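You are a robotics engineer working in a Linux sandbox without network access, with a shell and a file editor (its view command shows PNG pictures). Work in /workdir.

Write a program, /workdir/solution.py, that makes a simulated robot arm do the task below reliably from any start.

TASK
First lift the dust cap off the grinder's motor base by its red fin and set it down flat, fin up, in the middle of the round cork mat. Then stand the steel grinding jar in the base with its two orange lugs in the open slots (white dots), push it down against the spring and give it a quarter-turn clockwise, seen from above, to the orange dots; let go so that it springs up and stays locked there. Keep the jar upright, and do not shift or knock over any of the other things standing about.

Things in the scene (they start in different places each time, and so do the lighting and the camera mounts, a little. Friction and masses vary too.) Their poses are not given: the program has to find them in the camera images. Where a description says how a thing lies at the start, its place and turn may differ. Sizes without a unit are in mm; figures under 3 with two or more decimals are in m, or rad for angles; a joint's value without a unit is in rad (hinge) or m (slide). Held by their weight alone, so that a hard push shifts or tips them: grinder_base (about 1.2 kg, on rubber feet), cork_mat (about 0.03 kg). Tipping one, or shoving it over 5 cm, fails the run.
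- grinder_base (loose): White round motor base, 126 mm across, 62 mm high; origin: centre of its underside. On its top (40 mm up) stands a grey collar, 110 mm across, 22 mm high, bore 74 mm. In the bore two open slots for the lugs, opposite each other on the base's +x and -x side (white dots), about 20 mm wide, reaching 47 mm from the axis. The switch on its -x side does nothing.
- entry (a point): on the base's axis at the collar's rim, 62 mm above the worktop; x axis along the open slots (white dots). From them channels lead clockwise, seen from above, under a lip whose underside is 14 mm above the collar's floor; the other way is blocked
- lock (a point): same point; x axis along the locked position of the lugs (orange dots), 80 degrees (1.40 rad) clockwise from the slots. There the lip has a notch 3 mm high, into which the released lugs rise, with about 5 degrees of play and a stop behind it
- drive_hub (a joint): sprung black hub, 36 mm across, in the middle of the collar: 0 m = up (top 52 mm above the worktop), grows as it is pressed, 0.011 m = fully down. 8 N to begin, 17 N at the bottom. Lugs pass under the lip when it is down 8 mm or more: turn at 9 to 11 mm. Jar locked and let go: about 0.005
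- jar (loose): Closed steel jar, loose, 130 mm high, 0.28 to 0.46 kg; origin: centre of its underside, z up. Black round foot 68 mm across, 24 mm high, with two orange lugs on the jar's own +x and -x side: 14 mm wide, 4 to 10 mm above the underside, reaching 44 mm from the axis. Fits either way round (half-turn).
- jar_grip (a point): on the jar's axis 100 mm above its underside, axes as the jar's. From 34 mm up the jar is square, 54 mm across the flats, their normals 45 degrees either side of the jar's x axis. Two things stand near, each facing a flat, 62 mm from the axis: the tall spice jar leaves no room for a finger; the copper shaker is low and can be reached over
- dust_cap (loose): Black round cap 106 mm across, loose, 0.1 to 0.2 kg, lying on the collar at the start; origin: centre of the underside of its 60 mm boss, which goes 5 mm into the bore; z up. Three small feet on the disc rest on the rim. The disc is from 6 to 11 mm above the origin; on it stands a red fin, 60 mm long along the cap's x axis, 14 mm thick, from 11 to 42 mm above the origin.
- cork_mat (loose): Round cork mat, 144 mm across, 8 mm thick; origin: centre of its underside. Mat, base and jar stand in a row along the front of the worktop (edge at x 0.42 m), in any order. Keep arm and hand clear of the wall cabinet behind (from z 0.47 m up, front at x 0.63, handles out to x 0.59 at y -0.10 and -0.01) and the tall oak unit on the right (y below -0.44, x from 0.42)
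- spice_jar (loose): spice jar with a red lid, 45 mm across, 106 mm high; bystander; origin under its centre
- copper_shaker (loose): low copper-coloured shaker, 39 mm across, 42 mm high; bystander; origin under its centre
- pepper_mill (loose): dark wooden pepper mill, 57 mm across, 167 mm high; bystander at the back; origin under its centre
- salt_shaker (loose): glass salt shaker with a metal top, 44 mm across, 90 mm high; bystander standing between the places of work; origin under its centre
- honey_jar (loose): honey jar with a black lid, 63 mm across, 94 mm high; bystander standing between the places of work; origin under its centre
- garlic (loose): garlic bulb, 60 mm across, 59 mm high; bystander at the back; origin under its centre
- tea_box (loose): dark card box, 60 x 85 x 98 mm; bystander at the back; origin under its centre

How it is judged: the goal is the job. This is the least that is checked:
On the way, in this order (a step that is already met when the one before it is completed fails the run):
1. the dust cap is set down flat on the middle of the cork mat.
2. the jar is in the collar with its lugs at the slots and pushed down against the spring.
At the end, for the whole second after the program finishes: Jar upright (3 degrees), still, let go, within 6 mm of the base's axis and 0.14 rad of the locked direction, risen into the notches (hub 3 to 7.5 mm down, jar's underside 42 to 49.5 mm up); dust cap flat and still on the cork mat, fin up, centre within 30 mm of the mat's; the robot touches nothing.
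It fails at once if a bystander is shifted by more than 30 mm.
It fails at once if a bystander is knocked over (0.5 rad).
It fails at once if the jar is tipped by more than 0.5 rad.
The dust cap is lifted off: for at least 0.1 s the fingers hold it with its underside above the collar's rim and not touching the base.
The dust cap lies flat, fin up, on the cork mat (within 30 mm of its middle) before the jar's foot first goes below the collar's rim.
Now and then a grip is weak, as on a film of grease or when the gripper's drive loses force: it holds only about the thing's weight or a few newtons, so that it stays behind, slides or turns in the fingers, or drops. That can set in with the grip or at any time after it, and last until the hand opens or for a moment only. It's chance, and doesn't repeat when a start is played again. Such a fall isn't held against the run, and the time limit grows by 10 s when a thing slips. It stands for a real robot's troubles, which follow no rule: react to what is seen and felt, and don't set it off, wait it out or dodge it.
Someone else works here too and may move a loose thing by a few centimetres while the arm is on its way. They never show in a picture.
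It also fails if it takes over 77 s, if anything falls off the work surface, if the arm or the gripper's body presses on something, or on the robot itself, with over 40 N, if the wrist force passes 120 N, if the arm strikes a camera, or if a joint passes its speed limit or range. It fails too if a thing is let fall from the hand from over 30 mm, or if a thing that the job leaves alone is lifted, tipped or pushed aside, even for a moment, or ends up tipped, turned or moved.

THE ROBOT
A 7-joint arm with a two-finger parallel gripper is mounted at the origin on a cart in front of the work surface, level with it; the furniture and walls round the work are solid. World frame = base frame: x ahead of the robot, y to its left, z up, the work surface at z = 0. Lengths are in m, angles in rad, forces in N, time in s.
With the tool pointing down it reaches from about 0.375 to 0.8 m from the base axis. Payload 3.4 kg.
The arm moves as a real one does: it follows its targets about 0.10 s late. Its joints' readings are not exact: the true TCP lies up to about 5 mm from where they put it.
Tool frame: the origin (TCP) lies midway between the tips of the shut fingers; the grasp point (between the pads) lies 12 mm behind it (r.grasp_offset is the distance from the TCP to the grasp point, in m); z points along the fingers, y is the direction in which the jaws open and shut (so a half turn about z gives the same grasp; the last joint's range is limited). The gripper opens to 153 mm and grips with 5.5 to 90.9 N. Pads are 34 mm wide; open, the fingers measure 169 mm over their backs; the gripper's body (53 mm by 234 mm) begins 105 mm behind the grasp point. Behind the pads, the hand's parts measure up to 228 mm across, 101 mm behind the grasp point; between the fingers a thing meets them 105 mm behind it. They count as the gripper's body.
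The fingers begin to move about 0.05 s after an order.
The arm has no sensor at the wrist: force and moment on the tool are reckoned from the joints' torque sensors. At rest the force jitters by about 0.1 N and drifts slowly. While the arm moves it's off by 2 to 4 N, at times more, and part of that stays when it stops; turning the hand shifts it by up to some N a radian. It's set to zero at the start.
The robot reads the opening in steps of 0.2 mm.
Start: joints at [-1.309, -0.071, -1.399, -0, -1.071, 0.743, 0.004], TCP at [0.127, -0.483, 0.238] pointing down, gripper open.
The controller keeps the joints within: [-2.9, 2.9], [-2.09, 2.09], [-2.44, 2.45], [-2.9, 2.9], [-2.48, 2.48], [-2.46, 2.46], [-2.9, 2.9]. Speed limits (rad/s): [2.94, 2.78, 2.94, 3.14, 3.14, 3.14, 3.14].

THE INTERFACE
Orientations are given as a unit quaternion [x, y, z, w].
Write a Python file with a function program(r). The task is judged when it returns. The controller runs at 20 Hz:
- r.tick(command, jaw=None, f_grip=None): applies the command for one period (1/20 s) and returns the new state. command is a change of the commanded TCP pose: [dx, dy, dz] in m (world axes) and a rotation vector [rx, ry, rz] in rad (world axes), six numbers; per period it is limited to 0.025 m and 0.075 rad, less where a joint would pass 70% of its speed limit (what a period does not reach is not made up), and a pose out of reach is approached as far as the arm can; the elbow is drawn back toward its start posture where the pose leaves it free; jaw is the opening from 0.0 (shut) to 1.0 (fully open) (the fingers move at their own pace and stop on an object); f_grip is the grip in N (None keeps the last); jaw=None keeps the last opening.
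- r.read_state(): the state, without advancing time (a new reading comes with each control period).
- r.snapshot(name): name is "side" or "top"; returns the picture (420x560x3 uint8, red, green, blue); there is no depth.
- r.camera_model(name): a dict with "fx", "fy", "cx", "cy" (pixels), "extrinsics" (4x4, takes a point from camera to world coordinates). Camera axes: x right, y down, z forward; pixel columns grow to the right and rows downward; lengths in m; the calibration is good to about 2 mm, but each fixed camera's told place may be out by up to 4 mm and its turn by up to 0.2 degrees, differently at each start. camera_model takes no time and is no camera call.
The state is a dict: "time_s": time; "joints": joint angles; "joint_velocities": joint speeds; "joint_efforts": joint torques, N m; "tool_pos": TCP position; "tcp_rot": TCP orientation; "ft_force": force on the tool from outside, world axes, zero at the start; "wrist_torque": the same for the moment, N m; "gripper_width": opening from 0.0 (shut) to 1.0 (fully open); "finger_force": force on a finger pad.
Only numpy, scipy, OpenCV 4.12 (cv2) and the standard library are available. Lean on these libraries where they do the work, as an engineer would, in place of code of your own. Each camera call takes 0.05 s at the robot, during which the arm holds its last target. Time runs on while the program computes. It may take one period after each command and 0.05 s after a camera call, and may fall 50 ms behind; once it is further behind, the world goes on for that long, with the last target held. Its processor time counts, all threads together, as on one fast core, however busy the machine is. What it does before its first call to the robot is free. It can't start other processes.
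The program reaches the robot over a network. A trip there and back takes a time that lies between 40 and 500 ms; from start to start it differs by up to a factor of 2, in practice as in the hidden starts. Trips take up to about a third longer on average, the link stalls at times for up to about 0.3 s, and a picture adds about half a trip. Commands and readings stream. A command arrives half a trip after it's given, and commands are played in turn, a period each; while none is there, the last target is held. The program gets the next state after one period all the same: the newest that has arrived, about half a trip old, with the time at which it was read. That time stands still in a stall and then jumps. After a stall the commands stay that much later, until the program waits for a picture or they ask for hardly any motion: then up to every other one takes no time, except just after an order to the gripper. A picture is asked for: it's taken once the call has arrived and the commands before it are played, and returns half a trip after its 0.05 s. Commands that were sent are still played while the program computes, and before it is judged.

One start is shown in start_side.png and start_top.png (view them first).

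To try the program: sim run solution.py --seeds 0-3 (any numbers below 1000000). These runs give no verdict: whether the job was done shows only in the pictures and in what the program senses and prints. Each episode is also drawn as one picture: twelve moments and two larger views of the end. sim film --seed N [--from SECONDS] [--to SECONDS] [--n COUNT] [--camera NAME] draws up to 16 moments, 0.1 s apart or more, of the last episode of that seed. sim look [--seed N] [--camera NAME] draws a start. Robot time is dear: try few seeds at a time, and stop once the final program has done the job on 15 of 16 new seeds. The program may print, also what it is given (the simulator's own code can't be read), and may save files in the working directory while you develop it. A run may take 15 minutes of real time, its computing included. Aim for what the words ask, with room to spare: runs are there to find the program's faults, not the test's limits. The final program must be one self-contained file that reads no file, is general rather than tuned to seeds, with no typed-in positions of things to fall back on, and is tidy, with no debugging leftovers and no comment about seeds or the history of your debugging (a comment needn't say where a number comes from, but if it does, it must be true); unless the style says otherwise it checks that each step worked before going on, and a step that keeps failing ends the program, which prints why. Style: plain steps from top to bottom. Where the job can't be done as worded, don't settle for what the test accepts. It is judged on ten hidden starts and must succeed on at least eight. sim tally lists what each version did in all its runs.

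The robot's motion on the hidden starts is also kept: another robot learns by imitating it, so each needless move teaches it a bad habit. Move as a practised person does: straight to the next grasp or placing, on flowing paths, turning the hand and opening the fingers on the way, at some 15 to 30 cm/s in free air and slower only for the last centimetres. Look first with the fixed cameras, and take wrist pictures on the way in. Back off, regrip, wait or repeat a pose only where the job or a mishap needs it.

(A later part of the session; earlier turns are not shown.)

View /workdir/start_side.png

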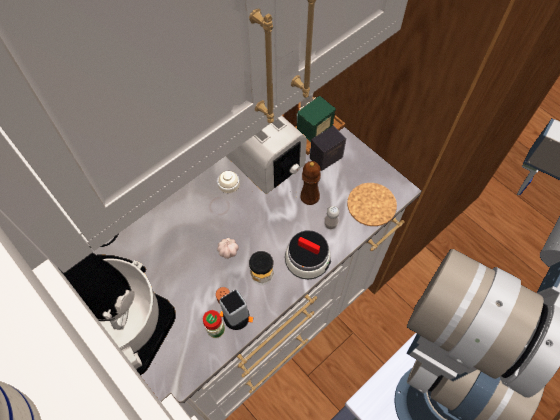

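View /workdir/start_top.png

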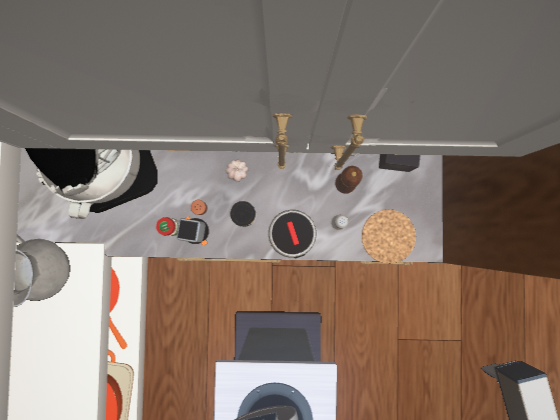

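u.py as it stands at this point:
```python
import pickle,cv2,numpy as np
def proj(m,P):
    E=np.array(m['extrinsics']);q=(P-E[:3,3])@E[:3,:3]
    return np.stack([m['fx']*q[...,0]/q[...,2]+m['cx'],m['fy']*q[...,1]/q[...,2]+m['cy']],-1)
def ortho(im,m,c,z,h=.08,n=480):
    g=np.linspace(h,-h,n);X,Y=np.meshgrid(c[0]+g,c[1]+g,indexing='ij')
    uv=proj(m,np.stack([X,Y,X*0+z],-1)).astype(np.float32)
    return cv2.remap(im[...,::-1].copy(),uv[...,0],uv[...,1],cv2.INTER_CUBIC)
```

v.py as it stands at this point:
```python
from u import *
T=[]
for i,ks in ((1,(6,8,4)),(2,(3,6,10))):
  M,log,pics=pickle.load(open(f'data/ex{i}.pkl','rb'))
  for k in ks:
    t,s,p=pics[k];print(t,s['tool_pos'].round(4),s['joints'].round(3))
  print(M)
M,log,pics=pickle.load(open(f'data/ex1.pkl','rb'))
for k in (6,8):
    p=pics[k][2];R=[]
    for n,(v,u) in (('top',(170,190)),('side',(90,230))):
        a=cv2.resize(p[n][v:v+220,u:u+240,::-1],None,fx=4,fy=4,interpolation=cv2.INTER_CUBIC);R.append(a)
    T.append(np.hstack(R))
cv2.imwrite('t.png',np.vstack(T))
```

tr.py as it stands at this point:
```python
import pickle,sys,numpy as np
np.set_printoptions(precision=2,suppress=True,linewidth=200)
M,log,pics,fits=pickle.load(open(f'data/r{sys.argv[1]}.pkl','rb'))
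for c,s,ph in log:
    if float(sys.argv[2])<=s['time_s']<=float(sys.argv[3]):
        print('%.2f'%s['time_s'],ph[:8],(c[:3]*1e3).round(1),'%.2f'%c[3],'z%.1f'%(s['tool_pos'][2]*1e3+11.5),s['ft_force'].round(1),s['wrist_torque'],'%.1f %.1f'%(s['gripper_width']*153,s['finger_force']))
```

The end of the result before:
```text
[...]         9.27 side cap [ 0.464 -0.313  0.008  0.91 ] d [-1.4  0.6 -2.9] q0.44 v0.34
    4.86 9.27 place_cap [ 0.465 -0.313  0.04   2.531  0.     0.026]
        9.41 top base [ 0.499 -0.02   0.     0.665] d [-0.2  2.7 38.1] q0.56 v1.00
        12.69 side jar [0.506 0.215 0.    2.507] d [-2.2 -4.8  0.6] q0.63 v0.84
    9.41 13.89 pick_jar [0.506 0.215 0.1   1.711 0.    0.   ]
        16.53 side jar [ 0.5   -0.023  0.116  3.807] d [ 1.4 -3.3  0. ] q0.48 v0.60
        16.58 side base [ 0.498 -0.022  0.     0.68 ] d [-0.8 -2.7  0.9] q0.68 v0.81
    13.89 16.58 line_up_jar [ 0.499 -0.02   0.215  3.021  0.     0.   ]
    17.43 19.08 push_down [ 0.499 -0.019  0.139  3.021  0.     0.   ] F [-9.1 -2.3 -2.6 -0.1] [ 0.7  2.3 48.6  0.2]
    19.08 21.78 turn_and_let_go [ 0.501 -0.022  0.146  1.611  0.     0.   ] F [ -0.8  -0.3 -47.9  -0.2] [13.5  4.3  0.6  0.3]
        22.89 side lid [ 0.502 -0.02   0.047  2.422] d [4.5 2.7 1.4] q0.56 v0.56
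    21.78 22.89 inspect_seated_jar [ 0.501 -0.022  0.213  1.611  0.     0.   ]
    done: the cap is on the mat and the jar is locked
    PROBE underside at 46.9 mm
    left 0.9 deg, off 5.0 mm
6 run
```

```bash
cd /workdir; cat > v.py <<'E'
from u import *
d=pickle.load(open('data/8.pkl','rb'));rows=[]
for n in('top','side'):
    R=[]
    for z in(.03,.2,.33):
        im=ortho(d[n][0],d[n][1],(.65,.45),z,.25,640)
        for v in np.arange(-.25,.25,.05):
            k=int((.25-v)/.5*640);cv2.line(im,(k,0),(k,640),(0,160,0));cv2.line(im,(0,k),(640,k),(0,160,0));cv2.putText(im,'%.2f'%(.45+v),(k,12),0,.4,(0,255,255));cv2.putText(im,'%.2f'%(.65+v),(0,k),0,.4,(0,0,255))
        R.append(im)
    rows.append(np.hstack(R))
cv2.imwrite('t.png',(255*(np.vstack(rows)/255)**.7).astype(np.uint8))
E
python3 v.py; ls pics | tail -8; python3 tr.py 6 22.1 24.9 | awk 'NR%2'; python3 tr.py 5 10.2 12.9 | awk 'NR%3==0'
```

View /workdir/t.png

```bash
cd /workdir; cp $(ls -t pics/film_*_7.png | head -1) s.png
```

View /workdir/s.png

```text
film_35_5.png
film_35_6.png
film_35_7.png
film_35_8.png
film_35_9.png
film_6_1.png
film_6_2.png
look_1.png
22.12 turn_and [516.6 155.7 137.8] 0.79 z138.8 [-4.5 -3.5  6.6] [-0.97  0.82  0.11] 53.9 63.8
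22.23 turn_and [516.7 155.7 137.7] 0.73 z138.6 [-5.1 -3.7  7.9] [-0.99  0.69  0.1 ] 53.9 63.8
22.32 turn_and [516.8 155.8 137.6] 0.70 z138.4 [-5.2 -1.1  6.8] [-0.59  0.78  0.52] 53.9 63.8
22.43 turn_and [516.8 155.8 137.4] 0.68 z138.4 [-3.6 -2.9  6.1] [-0.78  0.75 -0.05] 53.9 63.8
22.52 turn_and [516.8 155.8 138.5] 0.68 z138.3 [-4.5  0.4  0.6] [-0.25  1.32  0.23] 53.9 63.8
22.62 turn_and [516.8 155.8 144.3] 0.68 z138.3 [-3.7 -0.1 -7.5] [-0.31  1.13  0.34] 53.9 63.8
22.72 turn_and [516.8 155.8 145.4] 0.68 z140.1 [-1.6  2.2 -7. ] [0.28 0.31 0.43] 53.9 63.8
22.82 turn_and [516.8 155.8 145.4] 0.68 z144.6 [-4.7 -0.4 -4.9] [-0.35  0.93  0.28] 53.9 63.8
22.92 turn_and [516.8 155.8 145.4] 0.68 z146.0 [-4.3 -1.6 -4.6] [-0.6   0.85  0.09] 53.9 63.8
23.02 turn_and [516.8 155.8 145.4] 0.68 z146.1 [-4.  -1.5 -2.9] [-0.5   0.67  0.05] 53.9 63.8
23.12 turn_and [516.8 155.8 145.4] 0.68 z146.1 [-3.4 -1.2 -3.7] [-0.45  0.61  0.06] 53.9 63.8
23.22 turn_and [516.8 155.8 145.4] 0.68 z146.1 [-3.1 -1.8 -2.9] [-0.54  0.42 -0.01] 53.9 63.8
23.32 turn_and [516.8 155.8 145.4] 0.66 z146.1 [-3.7 -2.7 -3.2] [-0.67  0.7  -0.1 ] 53.9 63.8
23.43 turn_and [516.8 155.8 145.4] 0.65 z146.1 [-3.8  0.1 -1.6] [-0.28  0.57  0.32] 53.9 63.8
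23.52 turn_and [516.8 155.8 145.4] 0.65 z146.1 [-5.  -1.5 -3. ] [-0.56  1.29  0.08] 53.9 63.8
23.62 turn_and [516.8 155.8 145.4] 0.65 z146.1 [-5.  -1.  -1.9] [-0.5   1.18  0.18] 53.9 63.8
23.72 turn_and [516.8 155.8 145.4] 0.65 z146.1 [-5.  -1.2 -1.1] [-0.53  1.14  0.17] 53.9 63.8
23.82 turn_and [516.8 155.8 145.4] 0.65 z146.1 [-5.1 -1.  -1.3] [-0.5   1.23  0.19] 53.9 63.8
23.93 turn_and [516.8 155.8 145.4] 0.65 z146.1 [-5.2 -1.3 -1. ] [-0.57  1.34  0.14] 53.9 63.8
24.02 turn_and [516.8 155.8 145.4] 0.63 z146.1 [-4.3 -0.9  0.8] [-0.5   1.1   0.22] 53.9 63.8
24.12 turn_and [516.8 155.8 145.4] 0.62 z146.1 [-5.1 -0.8  0.1] [-0.47  1.38  0.17] 53.9 63.8
24.23 turn_and [516.8 155.8 145.4] 0.62 z146.1 [-5.7 -0.5 -0.5] [-0.45  1.36  0.23] 53.9 63.8
24.32 turn_and [516.8 155.8 145.4] 0.62 z146.1 [-3.7 -0.8 -1.6] [-0.49  1.27  0.17] 53.9 63.8
24.41 turn_and [516.8 155.8 145.4] 0.62 z146.1 [-4.  -1.7 -1.3] [-0.62  1.19  0.04] 53.9 63.8
24.52 turn_and [516.8 155.8 145.4] 0.62 z146.1 [-4.  -1.6 -1.4] [-0.61  1.22  0.05] 53.9 63.8
24.62 turn_and [516.8 155.8 145.4] 0.62 z146.1 [-3.8 -1.5 -1.4] [-0.6   1.22  0.06] 53.9 63.8
24.73 turn_and [516.8 155.8 145.4] 0.62 z146.2 [-4.3 -0.4 -0. ] [-0.07  0.63 -0.13] 59.9 0.0
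24.82 turn_and [516.8 155.8 145.4] 0.62 z146.2 [-4.1  0.4  0.2] [0.06 0.61 0.06] 75.4 0.0
10.32 place_ca [ 486.4 -283.1   45. ] 0.70 z52.9 [ 0.9 -2.  -2.3] [-0.55 -0.31  0.29] 13.8 39.9
10.46 place_ca [ 486.4 -283.1   55. ] 0.70 z45.6 [-0.7  0.8 -2.3] [ 0.13  0.28 -0.22] 13.8 39.9
10.62 place_ca [ 486.4 -283.1   51.7] 0.70 z56.7 [ 0.1 -2.2  1.9] [-0.86  0.22 -0.07] 13.8 39.9
10.76 place_ca [ 486.4 -283.1   54.4] 0.70 z56.8 [-0.2 -1.1  1.1] [-0.63  0.2  -0.03] 13.8 39.9
10.91 place_ca [ 486.4 -283.1   52.2] 0.70 z52.8 [-0.  -3.2 -0.2] [-1.16  0.03  0.19] 13.8 39.9
11.07 place_ca [ 486.4 -283.1   49.3] 0.70 z52.9 [ 1.  -2.  -0.8] [-0.63 -0.33  0.35] 13.8 39.9
11.21 place_ca [ 486.4 -283.1   48.8] 0.70 z50.7 [ 1.7 -2.8 -0.6] [-0.96 -0.45  0.47] 13.8 39.9
11.36 place_ca [ 486.4 -283.1   46.4] 0.70 z49.3 [ 2.1 -1.3 -2.6] [-0.09 -0.73  0.5 ] 13.8 39.9
11.52 place_ca [ 486.4 -283.1   45. ] 0.70 z47.2 [ 0.4 -1.8 -1.4] [-0.51 -0.14  0.18] 13.8 39.9
11.66 place_ca [ 486.4 -283.1   43. ] 0.70 z45.6 [-0.4 -1.   0.4] [-0.55  0.2  -0.04] 13.8 39.9
11.82 place_ca [ 486.4 -283.1   41.1] 0.70 z43.5 [-2.1 -1.5 -0.6] [-0.54  0.68 -0.36] 13.8 39.9
11.96 place_ca [ 486.4 -283.1   39.4] 0.70 z41.7 [ 0.  -0.8 -0.5] [-0.36  0.04  0.05] 13.8 39.9
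12.11 place_ca [ 486.4 -283.1   37.2] 0.70 z39.9 [ 1.1 -2.5 -1.1] [-0.75 -0.3   0.33] 13.8 39.9
12.27 place_ca [ 486.4 -283.1   39. ] 0.70 z39.4 [-5.7 -1.9 22. ] [-0.18  1.35  0.22] 13.8 40.0
12.42 place_ca [ 486.4 -283.1   39. ] 0.70 z39.5 [ 1.4 -2.4  0.1] [-0.65 -0.35  0.33] 20.0 0.0
```

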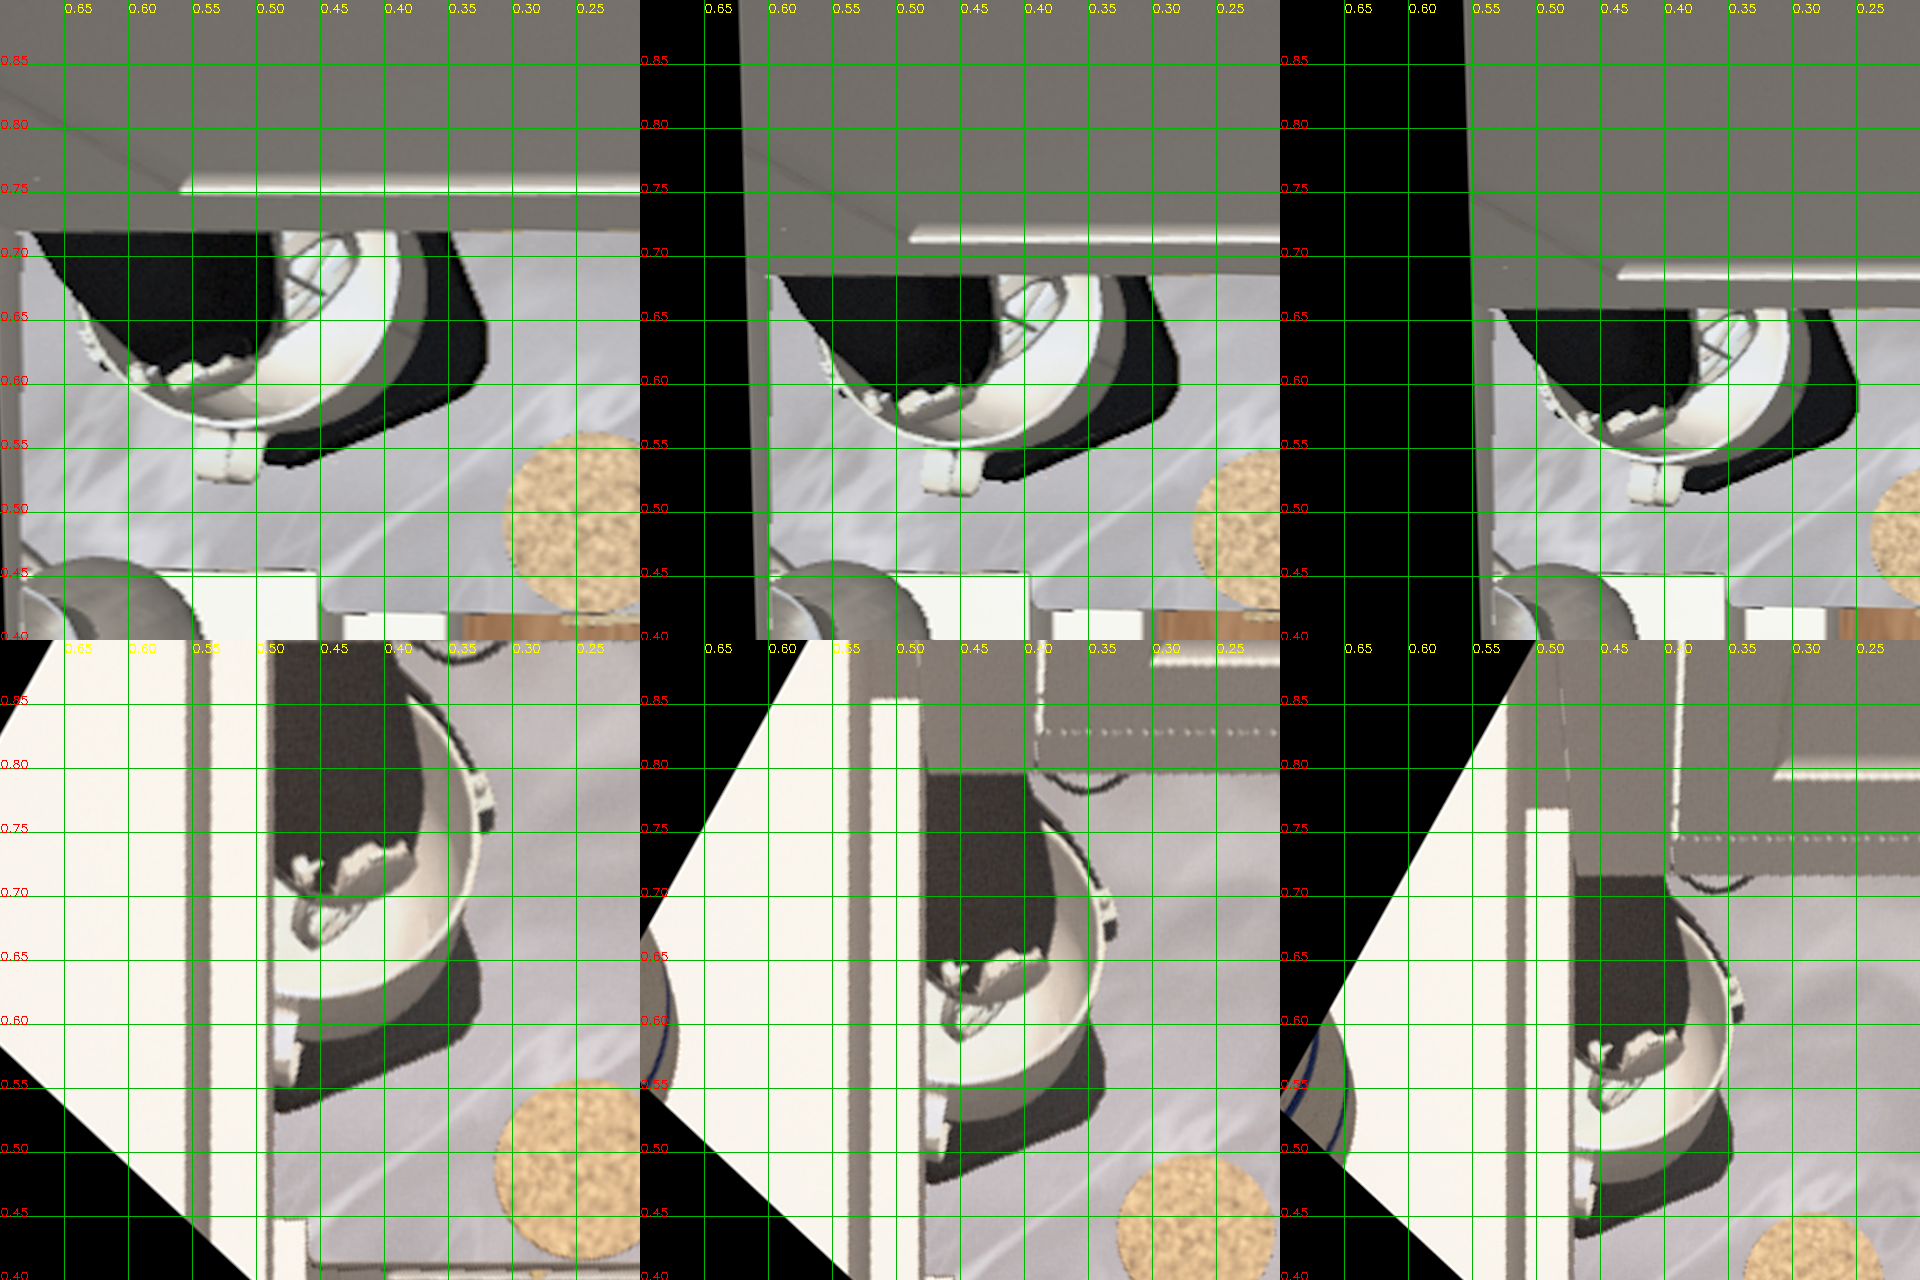

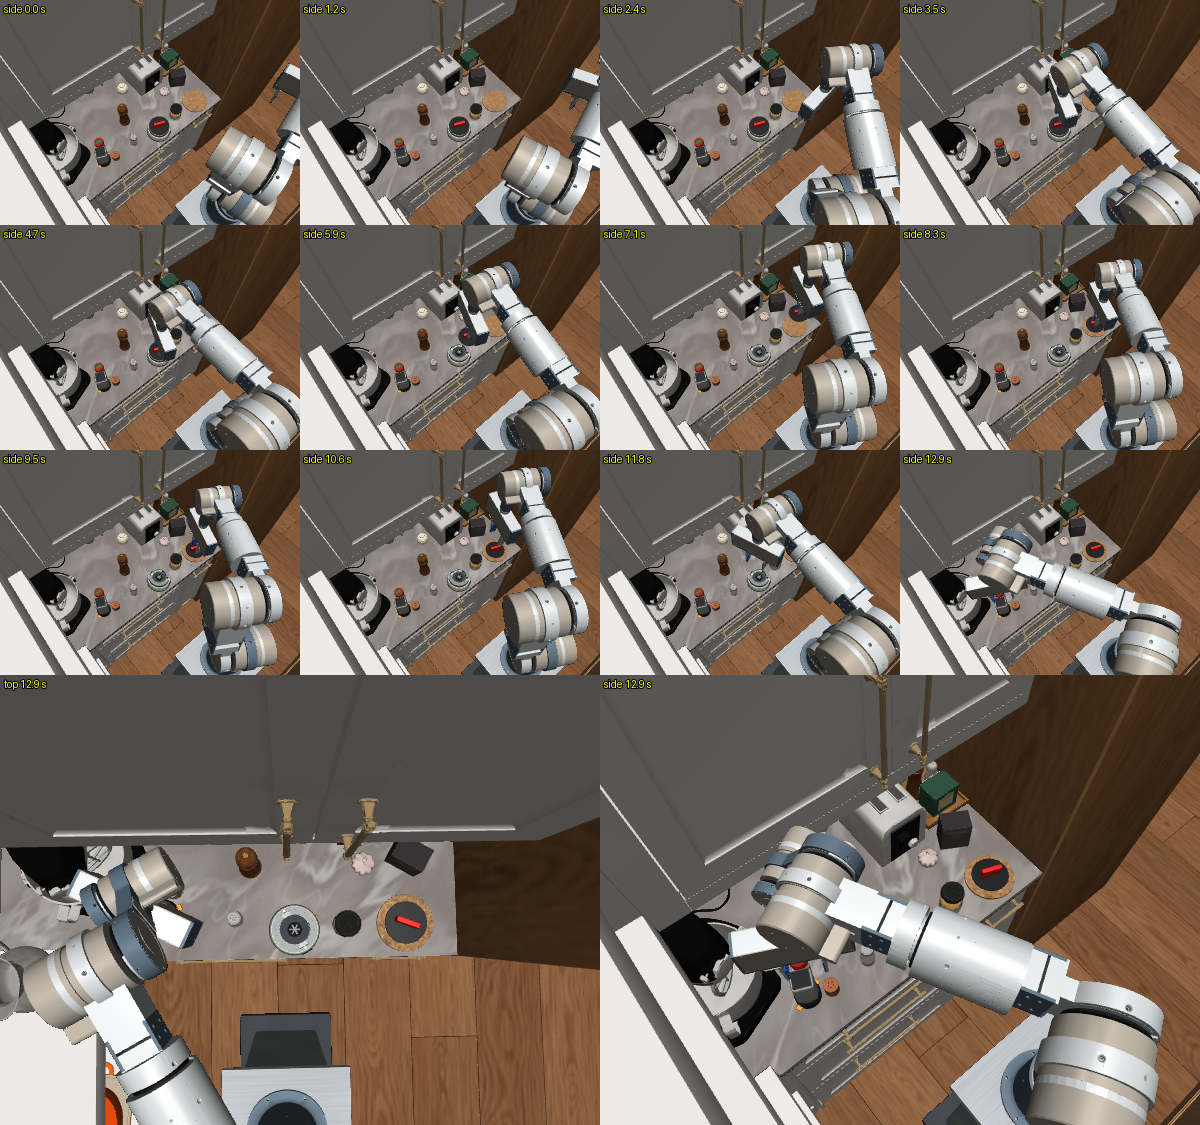

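```bash
cd /workdir; python3 tr.py 6 15.1 22.2 | awk 'NR%8==0 || $1>19.6'; python3 - <<'E'
from u import *
T=[]
for i in range(16):
    d=pickle.load(open(f'data/{i}.pkl','rb'));T.append(ortho(*d['top'],(.62,.42),.2,.15,200))
cv2.imwrite('t.png',np.vstack([np.hstack(T[:8]),np.hstack(T[8:])]))
E
```

View /workdir/t.png

```text
15.49 line_up_ [489.6  19.6 103.3] 1.00 z100.2 [-3.  -0.5 -2.1] [-0.    0.26  0.1 ] 53.9 70.0
15.89 line_up_ [489.6  19.6 185.1] 1.00 z119.5 [-4.6 -1.  -6.3] [-0.23  0.88  0.08] 53.9 70.0
16.29 line_up_ [496.5  49.9 239.9] 1.24 z220.6 [-4.2 -2.2 -2.2] [-0.28  0.65  0.02] 53.9 70.0
16.69 line_up_ [510.9 113.2 237.9] 1.74 z243.8 [-3.8 -3.4 -5.3] [-0.7   0.85  0.01] 53.9 70.0
17.05 line_up_ [520.6 156.1 215.5] 2.09 z237.5 [-4.1 -0.8 -1.9] [-0.02  0.58  0.63] 53.9 70.0
17.49 line_up_ [520.8 156.7 215. ] 2.09 z217.6 [-5.4 -3.3 -2.4] [-0.35  0.83  0.89] 53.9 70.0
18.12 line_up_ [519.9 156.  209.2] 2.09 z214.9 [-6.4 -3.  -1.8] [-0.34  0.97  1.06] 53.9 70.0
18.52 line_up_ [516.5 153.2 167.9] 2.09 z172.7 [-5.9 -3.3 -2.8] [-0.14  0.82  0.89] 53.9 70.0
18.93 push_dow [516.5 153.2 163.4] 2.09 z167.8 [-6.2 -2.3 -1.6] [-0.16  0.91  1.06] 53.9 70.0
19.32 push_dow [516.5 153.2 156.9] 2.09 z159.8 [-4.7 -2.4 -2.3] [-0.2   0.69  0.76] 53.9 70.0
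19.62 push_dow [516.5 153.2 151.1] 2.09 z153.9 [-5.7 -3.2 -2.2] [-0.32  0.85  0.95] 53.9 70.0
19.67 push_dow [516.5 153.2 150.1] 2.09 z153.0 [-5.4 -2.6 -1.8] [-0.12  0.78  0.88] 53.9 70.0
19.72 push_dow [516.5 153.2 149. ] 2.09 z152.2 [-7.5 -4.2  7.4] [-0.17  1.23  1.14] 53.9 70.0
19.77 push_dow [516.5 153.2 147.9] 2.09 z151.6 [-7.4 -3.5  8.2] [0.06 1.32 0.96] 53.9 70.0
19.82 push_dow [516.5 153.2 146.8] 2.09 z151.0 [-7.7 -3.7  9. ] [0.08 1.39 1.  ] 53.9 70.0
19.88 push_dow [516.5 153.2 145.7] 2.09 z150.1 [-7.8 -2.7  7.7] [-0.16  1.49  1.07] 53.9 70.0
19.92 push_dow [516.5 153.2 144.6] 2.09 z149.3 [-7.1 -2.4  8.6] [-0.06  1.39  0.91] 53.9 70.0
19.97 push_dow [516.5 153.2 143.8] 2.09 z148.2 [-8.2 -2.4  9.1] [-0.14  1.56  1.1 ] 53.9 70.0
20.02 push_dow [516.5 153.2 142.9] 2.09 z147.1 [-8.6 -2.1 10.1] [-0.06  1.61  1.17] 53.9 70.0
20.07 push_dow [516.5 153.2 141.8] 2.09 z146.2 [-8.4 -0.9  8.8] [-0.22  1.65  1.16] 53.9 70.0
20.12 push_dow [516.5 153.2 140.7] 2.09 z145.2 [-8.1 -2.7 11.4] [-0.16  1.62  1.  ] 53.9 70.0
20.15 push_dow [516.5 153.2 139.7] 2.09 z144.7 [-7.9 -1.3 12.1] [0.06 1.61 0.99] 53.9 70.0
20.15 push_dow [516.5 153.2 138.6] 2.09 z144.7 [-7.9 -1.3 12.1] [0.06 1.61 0.99] 53.9 70.0
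20.15 push_dow [516.5 153.2 137.9] 2.09 z144.7 [-7.9 -1.3 12.1] [0.06 1.61 0.99] 53.9 70.0
20.15 push_dow [516.5 153.2 137.9] 2.09 z144.7 [-7.9 -1.3 12.1] [0.06 1.61 0.99] 53.9 70.0
20.36 push_dow [516.5 153.2 137.9] 2.09 z141.4 [-11.6  -4.3  29.1] [-0.63  2.53  1.19] 53.9 70.0
20.43 push_dow [516.5 153.2 137.9] 2.09 z141.4 [-12.8  -4.   26. ] [-0.44  2.91  1.22] 53.9 70.0
20.48 turn_and [516.5 153.2 138.4] 2.09 z141.4 [-12.7  -4.   26.1] [-0.47  2.91  1.2 ] 53.9 70.0
20.52 turn_and [516.5 153.2 138.4] 2.09 z141.4 [-12.8  -4.2  26.1] [-0.49  2.91  1.22] 53.9 70.0
20.57 turn_and [516.5 153.2 138.4] 2.08 z141.4 [-12.7  -4.3  26.1] [-0.49  2.92  1.2 ] 53.9 70.0
20.62 turn_and [516.4 153.3 138.5] 2.07 z141.4 [-12.5  -4.6  26. ] [-0.57  2.89  1.21] 53.9 70.0
20.68 turn_and [516.3 153.3 138.5] 2.06 z141.4 [-11.1  -3.1  24.8] [-0.53  2.54  1.13] 53.9 70.0
20.73 turn_and [516.3 153.3 138.6] 2.04 z141.4 [-10.4  -4.   24.7] [-0.57  2.24  1.19] 53.9 70.0
20.77 turn_and [516.2 153.4 138.7] 2.01 z141.4 [-9.3 -3.9 24.8] [-0.5   2.04  1.07] 53.9 70.0
20.82 turn_and [516.2 153.4 138.7] 1.99 z141.4 [-8.5 -3.3 22.6] [-0.49  1.83  1.  ] 53.9 70.0
20.88 turn_and [516.2 153.5 138.8] 1.96 z141.4 [-8.5 -5.4 21.7] [-0.67  1.7   1.  ] 53.9 70.0
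20.92 turn_and [516.2 153.5 138.8] 1.92 z141.4 [-7.6 -3.9 18.9] [-0.86  1.6   0.96] 53.9 70.0
20.97 turn_and [516.1 153.6 138.9] 1.88 z141.4 [-9.3 -4.  19.3] [-0.65  1.7   1.27] 53.9 70.0
21.02 turn_and [516.1 153.7 138.9] 1.84 z141.4 [-8.3 -3.9 17.3] [-0.83  1.52  1.16] 53.9 70.0
21.07 turn_and [516.1 153.8 138.9] 1.80 z141.4 [-6.7 -2.4 17.3] [-0.52  1.25  1.02] 53.9 70.0
21.12 turn_and [516.1 153.9 138.9] 1.75 z141.4 [-5.3 -5.1 17. ] [-0.84  0.98  0.63] 53.9 70.0
21.16 turn_and [516.1 154.  138.9] 1.71 z141.5 [-6.  -2.1 18. ] [-0.18  0.96  0.92] 53.9 70.0
21.21 turn_and [516.  154.1 138.8] 1.66 z141.5 [-7.1 -3.5 16.1] [-0.63  1.19  0.97] 53.9 70.0
21.27 turn_and [516.  154.2 138.8] 1.60 z141.5 [-5.7 -2.9 16.8] [-0.37  0.88  0.77] 53.9 70.0
21.32 turn_and [516.  154.3 138.7] 1.55 z141.5 [-4.8 -3.  14.6] [-0.7   0.89  0.59] 53.9 70.0
21.38 turn_and [516.  154.4 138.7] 1.50 z141.5 [-5.9 -2.1 16.1] [-0.31  0.88  0.83] 53.9 70.0
21.43 turn_and [516.1 154.5 138.6] 1.44 z141.3 [-6.8 -1.9  4.5] [-0.3   0.72  1.13] 53.9 66.7
21.48 turn_and [516.1 154.6 138.6] 1.39 z140.9 [-6.9 -1.4  5.7] [-0.41  1.02  1.01] 53.9 64.1
21.52 turn_and [516.1 154.7 138.5] 1.33 z140.6 [-3.8 -1.8  6.2] [-0.45  0.53  0.53] 53.9 63.8
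21.57 turn_and [516.1 154.8 138.5] 1.28 z140.4 [-4.5 -1.5  7.4] [-0.27  0.47  0.62] 53.9 63.8
21.62 turn_and [516.2 154.9 138.4] 1.22 z140.2 [-4.  -0.9  7. ] [-0.32  0.51  0.61] 53.9 63.8
21.68 turn_and [516.2 155.  138.3] 1.17 z140.1 [-4.1 -3.   6.6] [-0.73  0.59  0.32] 53.9 63.8
21.73 turn_and [516.2 155.1 138.3] 1.12 z139.9 [-6.5 -2.7  7.2] [-0.7   0.89  0.55] 53.9 63.8
21.77 turn_and [516.3 155.2 138.2] 1.07 z139.8 [-4.7 -2.4  5.6] [-0.85  0.91  0.43] 53.9 63.8
21.82 turn_and [516.3 155.3 138.2] 1.02 z139.7 [-5.5 -0.4  6.4] [-0.53  0.92  0.82] 53.9 63.8
21.88 turn_and [516.4 155.4 138.1] 0.97 z139.5 [-5.2 -3.2  7.4] [-0.89  0.74  0.39] 53.9 63.8
21.92 turn_and [516.4 155.5 138. ] 0.93 z139.3 [-5.4 -1.8  6. ] [-0.8   0.97  0.63] 53.9 63.8
21.97 turn_and [516.5 155.5 138. ] 0.89 z139.2 [-5.3 -2.4  5.1] [-0.9   1.06  0.45] 53.9 63.8
22.02 turn_and [516.5 155.6 137.9] 0.85 z139.0 [-5.3 -2.6  5.6] [-0.87  1.06  0.3 ] 53.9 63.8
22.07 turn_and [516.6 155.6 137.9] 0.82 z138.9 [-6.8  0.   6.8] [-0.41  1.09  0.79] 53.9 63.8
22.12 turn_and [516.6 155.7 137.8] 0.79 z138.8 [-4.5 -3.5  6.6] [-0.97  0.82  0.11] 53.9 63.8
22.17 turn_and [516.7 155.7 137.7] 0.76 z138.7 [-5.2 -2.8  6.7] [-0.92  0.93  0.3 ] 53.9 63.8
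```

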